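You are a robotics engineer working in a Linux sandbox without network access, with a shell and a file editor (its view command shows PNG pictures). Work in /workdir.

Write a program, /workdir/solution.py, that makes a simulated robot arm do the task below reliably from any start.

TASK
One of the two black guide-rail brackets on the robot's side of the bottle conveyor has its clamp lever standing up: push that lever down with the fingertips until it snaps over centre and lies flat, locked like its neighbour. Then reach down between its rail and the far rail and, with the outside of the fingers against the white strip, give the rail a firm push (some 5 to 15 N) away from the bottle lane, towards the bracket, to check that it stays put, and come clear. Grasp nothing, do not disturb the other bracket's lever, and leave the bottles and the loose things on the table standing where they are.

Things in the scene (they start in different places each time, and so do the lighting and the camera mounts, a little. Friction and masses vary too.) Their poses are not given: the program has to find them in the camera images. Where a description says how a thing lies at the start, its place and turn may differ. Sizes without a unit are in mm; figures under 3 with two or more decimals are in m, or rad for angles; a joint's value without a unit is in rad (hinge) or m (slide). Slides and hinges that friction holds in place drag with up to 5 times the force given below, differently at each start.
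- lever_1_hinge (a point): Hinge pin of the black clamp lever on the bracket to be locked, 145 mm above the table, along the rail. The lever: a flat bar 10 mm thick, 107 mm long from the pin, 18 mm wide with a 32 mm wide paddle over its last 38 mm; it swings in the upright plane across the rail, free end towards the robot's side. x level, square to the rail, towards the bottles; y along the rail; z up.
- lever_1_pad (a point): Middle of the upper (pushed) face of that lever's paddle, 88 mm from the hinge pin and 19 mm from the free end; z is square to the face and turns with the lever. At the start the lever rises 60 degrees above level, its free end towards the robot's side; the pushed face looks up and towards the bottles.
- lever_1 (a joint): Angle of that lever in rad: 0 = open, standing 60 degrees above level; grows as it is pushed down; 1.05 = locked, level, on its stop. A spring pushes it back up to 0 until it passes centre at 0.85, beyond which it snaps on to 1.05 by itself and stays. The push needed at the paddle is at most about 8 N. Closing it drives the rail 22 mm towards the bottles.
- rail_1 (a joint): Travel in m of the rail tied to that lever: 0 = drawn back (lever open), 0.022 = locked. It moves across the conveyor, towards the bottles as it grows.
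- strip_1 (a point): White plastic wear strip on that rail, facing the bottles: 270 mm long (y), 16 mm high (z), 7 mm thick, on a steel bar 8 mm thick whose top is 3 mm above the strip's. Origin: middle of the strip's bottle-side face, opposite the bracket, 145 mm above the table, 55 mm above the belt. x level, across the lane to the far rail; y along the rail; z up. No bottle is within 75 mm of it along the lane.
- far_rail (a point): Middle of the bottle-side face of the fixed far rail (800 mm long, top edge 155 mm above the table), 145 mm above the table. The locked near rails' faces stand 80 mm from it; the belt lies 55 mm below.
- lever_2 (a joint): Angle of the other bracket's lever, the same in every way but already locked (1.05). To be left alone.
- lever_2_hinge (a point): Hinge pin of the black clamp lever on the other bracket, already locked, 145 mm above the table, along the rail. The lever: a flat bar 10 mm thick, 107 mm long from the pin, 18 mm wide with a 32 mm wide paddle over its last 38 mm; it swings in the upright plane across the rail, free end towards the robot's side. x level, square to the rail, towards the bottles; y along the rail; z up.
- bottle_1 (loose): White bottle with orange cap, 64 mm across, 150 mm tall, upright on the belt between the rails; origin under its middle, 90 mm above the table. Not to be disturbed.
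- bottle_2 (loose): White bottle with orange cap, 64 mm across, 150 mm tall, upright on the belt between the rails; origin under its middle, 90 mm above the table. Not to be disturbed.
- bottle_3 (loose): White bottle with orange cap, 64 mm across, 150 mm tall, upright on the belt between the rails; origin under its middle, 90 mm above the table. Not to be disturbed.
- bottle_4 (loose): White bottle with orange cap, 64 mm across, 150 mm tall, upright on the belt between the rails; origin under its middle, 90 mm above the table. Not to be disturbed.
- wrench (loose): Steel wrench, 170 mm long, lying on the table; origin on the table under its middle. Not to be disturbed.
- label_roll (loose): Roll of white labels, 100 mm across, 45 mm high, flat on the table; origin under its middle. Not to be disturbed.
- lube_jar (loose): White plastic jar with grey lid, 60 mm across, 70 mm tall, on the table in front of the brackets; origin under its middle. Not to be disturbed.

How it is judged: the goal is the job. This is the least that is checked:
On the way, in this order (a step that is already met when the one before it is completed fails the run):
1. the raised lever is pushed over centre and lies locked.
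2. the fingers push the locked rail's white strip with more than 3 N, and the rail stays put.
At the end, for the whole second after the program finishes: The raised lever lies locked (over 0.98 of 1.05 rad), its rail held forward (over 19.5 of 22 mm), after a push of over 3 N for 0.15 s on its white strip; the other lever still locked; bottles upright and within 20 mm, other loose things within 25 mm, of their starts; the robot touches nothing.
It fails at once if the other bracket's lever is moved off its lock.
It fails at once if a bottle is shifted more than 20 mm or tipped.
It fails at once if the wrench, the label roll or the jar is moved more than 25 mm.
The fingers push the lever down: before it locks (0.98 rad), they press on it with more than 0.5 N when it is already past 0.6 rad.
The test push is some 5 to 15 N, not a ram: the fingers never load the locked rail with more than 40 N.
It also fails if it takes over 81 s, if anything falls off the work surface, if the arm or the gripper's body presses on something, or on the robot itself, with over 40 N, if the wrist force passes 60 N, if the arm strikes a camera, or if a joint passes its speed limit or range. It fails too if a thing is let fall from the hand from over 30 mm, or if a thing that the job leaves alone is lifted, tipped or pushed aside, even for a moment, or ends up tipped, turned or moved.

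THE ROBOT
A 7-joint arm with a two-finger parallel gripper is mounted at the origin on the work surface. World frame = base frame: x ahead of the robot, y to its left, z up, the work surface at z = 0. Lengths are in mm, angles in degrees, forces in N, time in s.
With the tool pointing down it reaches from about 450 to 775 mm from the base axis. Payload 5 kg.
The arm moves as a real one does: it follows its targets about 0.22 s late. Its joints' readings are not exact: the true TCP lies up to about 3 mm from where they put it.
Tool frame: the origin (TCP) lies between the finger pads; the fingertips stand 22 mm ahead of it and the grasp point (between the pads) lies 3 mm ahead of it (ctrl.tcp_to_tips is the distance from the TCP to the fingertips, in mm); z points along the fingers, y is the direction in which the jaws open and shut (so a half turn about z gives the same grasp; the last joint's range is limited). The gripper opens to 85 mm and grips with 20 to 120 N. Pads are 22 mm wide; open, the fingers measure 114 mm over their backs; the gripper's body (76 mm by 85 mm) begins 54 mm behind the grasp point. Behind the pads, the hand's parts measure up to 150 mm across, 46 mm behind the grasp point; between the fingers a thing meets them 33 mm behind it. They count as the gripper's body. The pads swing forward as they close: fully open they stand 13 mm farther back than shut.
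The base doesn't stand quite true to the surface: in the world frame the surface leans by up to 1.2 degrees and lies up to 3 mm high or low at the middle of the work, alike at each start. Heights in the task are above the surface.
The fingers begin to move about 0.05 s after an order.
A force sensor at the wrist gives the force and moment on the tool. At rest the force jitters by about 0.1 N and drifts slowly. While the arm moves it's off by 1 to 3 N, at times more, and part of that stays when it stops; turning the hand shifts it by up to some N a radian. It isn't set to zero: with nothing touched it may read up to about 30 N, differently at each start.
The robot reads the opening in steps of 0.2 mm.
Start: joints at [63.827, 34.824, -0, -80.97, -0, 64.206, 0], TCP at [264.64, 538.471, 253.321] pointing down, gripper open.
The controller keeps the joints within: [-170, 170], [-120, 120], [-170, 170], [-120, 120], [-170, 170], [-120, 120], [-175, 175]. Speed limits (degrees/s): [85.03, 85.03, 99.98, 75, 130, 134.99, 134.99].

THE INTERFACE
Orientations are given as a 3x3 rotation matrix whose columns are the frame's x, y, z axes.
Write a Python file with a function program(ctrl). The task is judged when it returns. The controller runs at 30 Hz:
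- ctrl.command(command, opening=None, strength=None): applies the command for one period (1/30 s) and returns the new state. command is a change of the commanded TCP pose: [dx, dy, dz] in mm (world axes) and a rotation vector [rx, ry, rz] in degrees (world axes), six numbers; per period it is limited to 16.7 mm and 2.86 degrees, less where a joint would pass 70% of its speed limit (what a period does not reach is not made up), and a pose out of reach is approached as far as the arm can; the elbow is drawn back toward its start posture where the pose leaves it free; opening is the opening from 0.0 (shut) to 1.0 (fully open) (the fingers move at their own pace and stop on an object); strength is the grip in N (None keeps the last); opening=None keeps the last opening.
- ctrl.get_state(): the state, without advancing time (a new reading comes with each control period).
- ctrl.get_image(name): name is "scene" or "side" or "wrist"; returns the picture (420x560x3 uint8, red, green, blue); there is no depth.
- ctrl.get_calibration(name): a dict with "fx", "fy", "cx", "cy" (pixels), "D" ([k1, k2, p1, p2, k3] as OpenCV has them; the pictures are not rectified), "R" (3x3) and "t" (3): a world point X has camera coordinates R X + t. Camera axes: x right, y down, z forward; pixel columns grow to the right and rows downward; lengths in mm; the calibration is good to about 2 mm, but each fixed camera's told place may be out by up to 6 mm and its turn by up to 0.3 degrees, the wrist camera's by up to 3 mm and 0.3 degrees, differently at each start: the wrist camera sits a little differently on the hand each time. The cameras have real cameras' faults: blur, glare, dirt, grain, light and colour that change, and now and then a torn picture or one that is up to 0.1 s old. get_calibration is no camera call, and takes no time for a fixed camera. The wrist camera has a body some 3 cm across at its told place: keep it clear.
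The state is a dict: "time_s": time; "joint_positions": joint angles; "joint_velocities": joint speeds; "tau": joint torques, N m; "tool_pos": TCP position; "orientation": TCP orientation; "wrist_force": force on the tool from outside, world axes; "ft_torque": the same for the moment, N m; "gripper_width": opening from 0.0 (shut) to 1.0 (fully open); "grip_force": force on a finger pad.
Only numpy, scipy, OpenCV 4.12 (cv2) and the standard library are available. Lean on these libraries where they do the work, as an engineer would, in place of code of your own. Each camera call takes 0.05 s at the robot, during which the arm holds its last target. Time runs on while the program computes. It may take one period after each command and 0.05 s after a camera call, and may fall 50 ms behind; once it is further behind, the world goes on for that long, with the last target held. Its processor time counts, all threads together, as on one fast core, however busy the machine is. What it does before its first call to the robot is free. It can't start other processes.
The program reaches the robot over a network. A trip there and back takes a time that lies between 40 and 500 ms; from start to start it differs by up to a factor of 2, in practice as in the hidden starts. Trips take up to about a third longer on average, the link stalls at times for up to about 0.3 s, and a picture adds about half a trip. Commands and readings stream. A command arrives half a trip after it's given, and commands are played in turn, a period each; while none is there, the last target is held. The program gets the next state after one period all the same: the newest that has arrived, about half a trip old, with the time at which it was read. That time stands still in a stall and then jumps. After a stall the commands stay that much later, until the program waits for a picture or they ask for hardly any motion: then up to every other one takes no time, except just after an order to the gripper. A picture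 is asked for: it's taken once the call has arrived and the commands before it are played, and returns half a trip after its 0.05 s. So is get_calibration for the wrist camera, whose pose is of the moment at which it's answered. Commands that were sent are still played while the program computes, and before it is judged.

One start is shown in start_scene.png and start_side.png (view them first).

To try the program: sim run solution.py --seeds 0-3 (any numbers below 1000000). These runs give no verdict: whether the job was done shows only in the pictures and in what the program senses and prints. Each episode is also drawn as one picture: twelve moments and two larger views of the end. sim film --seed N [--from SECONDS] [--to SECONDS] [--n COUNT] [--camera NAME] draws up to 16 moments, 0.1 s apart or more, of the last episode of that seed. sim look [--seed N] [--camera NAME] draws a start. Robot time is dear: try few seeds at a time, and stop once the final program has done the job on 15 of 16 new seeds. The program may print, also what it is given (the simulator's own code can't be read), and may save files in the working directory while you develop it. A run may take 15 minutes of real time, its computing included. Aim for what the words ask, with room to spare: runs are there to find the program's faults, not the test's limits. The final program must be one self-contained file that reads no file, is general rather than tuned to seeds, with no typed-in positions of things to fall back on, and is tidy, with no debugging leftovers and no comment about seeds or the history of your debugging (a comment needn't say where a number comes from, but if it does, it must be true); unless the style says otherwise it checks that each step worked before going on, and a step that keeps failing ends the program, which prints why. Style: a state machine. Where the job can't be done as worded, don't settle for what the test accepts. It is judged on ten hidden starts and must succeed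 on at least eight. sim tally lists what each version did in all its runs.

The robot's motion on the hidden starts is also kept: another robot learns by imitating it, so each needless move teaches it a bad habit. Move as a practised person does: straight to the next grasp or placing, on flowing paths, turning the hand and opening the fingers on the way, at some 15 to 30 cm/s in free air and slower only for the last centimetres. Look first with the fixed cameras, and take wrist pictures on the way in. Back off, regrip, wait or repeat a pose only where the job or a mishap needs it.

View /workdir/start_scene.png

View /workdir/start_side.png

```bash
cd /workdir; ls -la; sim --help; sim run --help; sim look --help; sim film --help; nproc; python3 -c "import cv2,scipy,numpy;print(cv2.__version__,scipy.__version__,numpy.__version__)"
```

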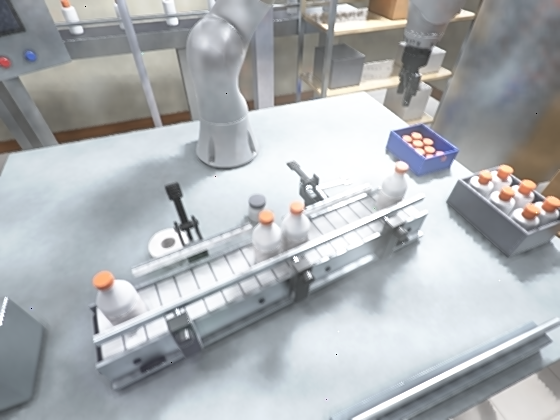

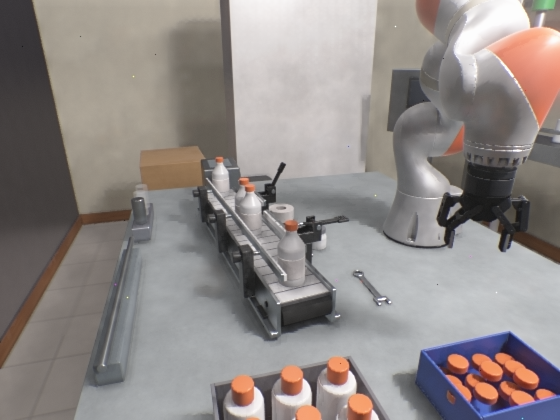

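```text
total 544
drwxr-xr-x  3 agent agent   4096 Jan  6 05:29 .
drwxr-xr-x 23 root  root    4096 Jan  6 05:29 ..
drwxr-xr-x  2 agent agent   4096 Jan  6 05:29 pics
-rw-r--r--  1 agent agent 266611 Jan  1  1970 start_scene.png
-rw-r--r--  1 agent agent 270733 Jan  1  1970 start_side.png
usage: sim [-h] {run,look,film,tally} ...

positional arguments:
  {run,look,film,tally}

options:
  -h, --help            show this help message and exit
usage: sim run [-h] [--seeds SEEDS] [--film] program

positional arguments:
  program

options:
  -h, --help     show this help message and exit
  --seeds SEEDS
  --film
usage: sim look [-h] [--seed SEED] [--camera CAMERA]

options:
  -h, --help       show this help message and exit
  --seed SEED
  --camera CAMERA
usage: sim film [-h] [--seed SEED] [--from START] [--to STOP] [--n N]
                [--camera CAMERA]

options:
  -h, --help       show this help message and exit
  --seed SEED
  --from START
  --to STOP
  --n N
  --camera CAMERA
4
4.12.0 1.16.1 2.3.5
```

```bash
cd /workdir; for s in 0 1 2; do sim look --seed $s; done; sim look --seed 0 --camera wrist; ls -la pics; sim tally
```

```text
picture: /workdir/pics/look_1.png
picture: /workdir/pics/look_2.png
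picture: /workdir/pics/look_3.png
picture: /workdir/pics/look_4.png
total 1296
drwxr-xr-x 2 agent agent   4096 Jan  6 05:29 .
drwxr-xr-x 3 agent agent   4096 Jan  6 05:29 ..
-rw-r--r-- 1 agent agent 498324 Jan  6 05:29 look_1.png
-rw-r--r-- 1 agent agent 278994 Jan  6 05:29 look_2.png
-rw-r--r-- 1 agent agent 250396 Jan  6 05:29 look_3.png
-rw-r--r-- 1 agent agent 280025 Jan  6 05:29 look_4.png
no runs yet
```

View /workdir/pics/look_1.png

View /workdir/pics/look_2.png

View /workdir/pics/look_4.png

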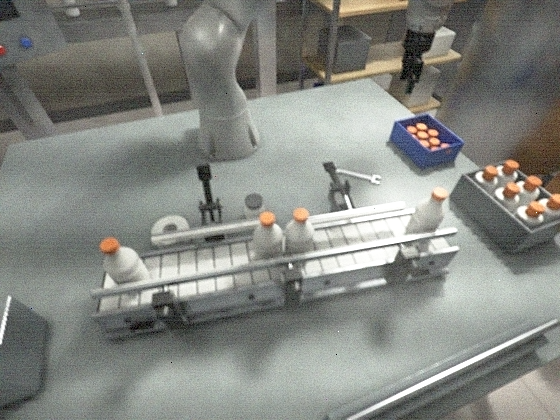

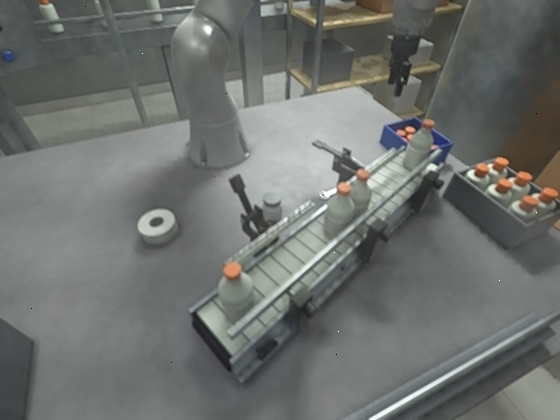

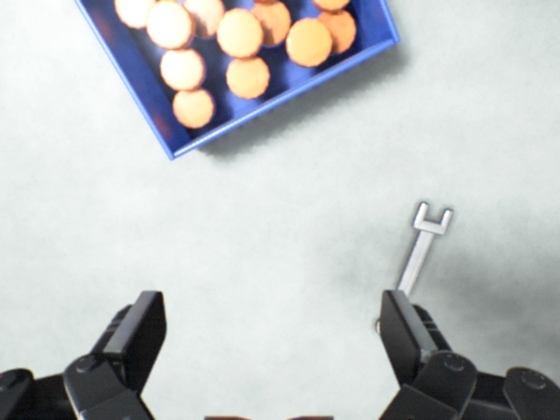

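```bash
cd /workdir; mkdir -p data dev; cat > dev/cap.py <<'E'
import numpy as np, pickle, time, os
def program(ctrl):
    d={'state':ctrl.get_state()}
    for n in ('scene','side','wrist'):
        t=ctrl.get_state()['time_s']
        d[n]=[ctrl.get_image(n) for _ in range(2)]
        d[n+'_cal']=ctrl.get_calibration(n)
        print(n,ctrl.command([0]*6)['time_s']-t)
    k=len([f for f in os.listdir('/workdir/data') if f.startswith('cap')])
    pickle.dump(d,open('/workdir/data/cap_%d_%d.pkl'%(k,os.getpid()),'wb'))
    np.set_printoptions(precision=3,suppress=True)
    print(k,ctrl.tcp_to_tips,[a for a in dir(ctrl) if a[0]!='_'])
    if k==0: print(d['state']); print({n:d[n+'_cal'] for n in ('scene','side','wrist')})
E
time sim run dev/cap.py --seeds 0-0; ls data
```

```text
seed 0: ran (3.84 s)
  peaks (forces smoothed over 0.04 s; joint_speed as a share of its limit): {'wrist_N': 0.03, 'joint_speed': 0.0}
  printed:
    scene 0.6417
    side 0.7499999999999999
    wrist 0.95
    0 22.0 ['PlanningError', 'command', 'get_calibration', 'get_image', 'get_state', 'tcp_to_tips']
    {'time_s': 0.0, 'joint_positions': array([ 63.826,  34.824,   0.003, -80.97 ,  -0.   ,  64.202,   0.003]), 'joint_velocities': array([-0.139, -0.052, -0.102, -0.016,  0.053,  0.15 ,  0.019]), 'tau': array([ -0.248, -57.502,  -0.644,  24.156,  -0.665,  -0.05 ,   0.006]), 'tool_pos': array([264.64 , 538.498, 253.333]), 'orientation': array([[ 0.441,  0.897,  0.   ],
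           [ 0.897, -0.441,  0.   ],
           [ 0.   , -0.   , -1.   ]]), 'wrist_force': array([ 2.319,  4.345, -7.272]), 'ft_torque': array([ 0.099, -0.132, -0.049]), 'grip_force': 0.0, 'gripper_width': 1.0008196721311475}
    {'scene': {'fx': 305.08333333333337, 'fy': 305.08333333333337, 'cx': 279.7916666666667, 'cy': 209.79166666666666, 'D': array([0., 0., 0., 0., 0.]), 'R': array([[ 0.354,  0.935, -0.015],
           [ 0.69 , -0.272, -0.671],
           [-0.632,  0.227, -0.741]]), 't': array([-198.76 , -256.661, 1195.015])}, 'side': {'fx': 376.80125, 'fy': 376.74, 'cx': 274.90625, 'cy': 213.9625, 'D': array([-0.05 ,  0.052, -0.   ,  0.001, -0.015]), 'R': array([[-0.97 ,  0.241,  0.028],
           [ 0.053,  0.321, -0.945],
           [-0.237, -0.916, -0.325]]), 't': array([ 509.054,  104.787, 1324.617])}, 'wrist': {'fx': 378.34999999999997, 'fy': 378.175, 'cx': 280.375, 'cy': 209.85, 'D': array([-0.028,  0.018,  0.   ,  0.   ,  0.   ]), 'R': array([[ 0.897, -0.442, -0.001],
           [-0.416, -0.847,  0.331],
           [-0.147, -0.297, -0.944]]), 't': array([ -3.34 , 520.919, 579.351])}}
seed 0 drawn, picture: /workdir/pics/film_1_0.png
1 run
cap_0_1114.pkl

real	0m5.647s
user	0m0.025s
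sys	0m0.000s
```

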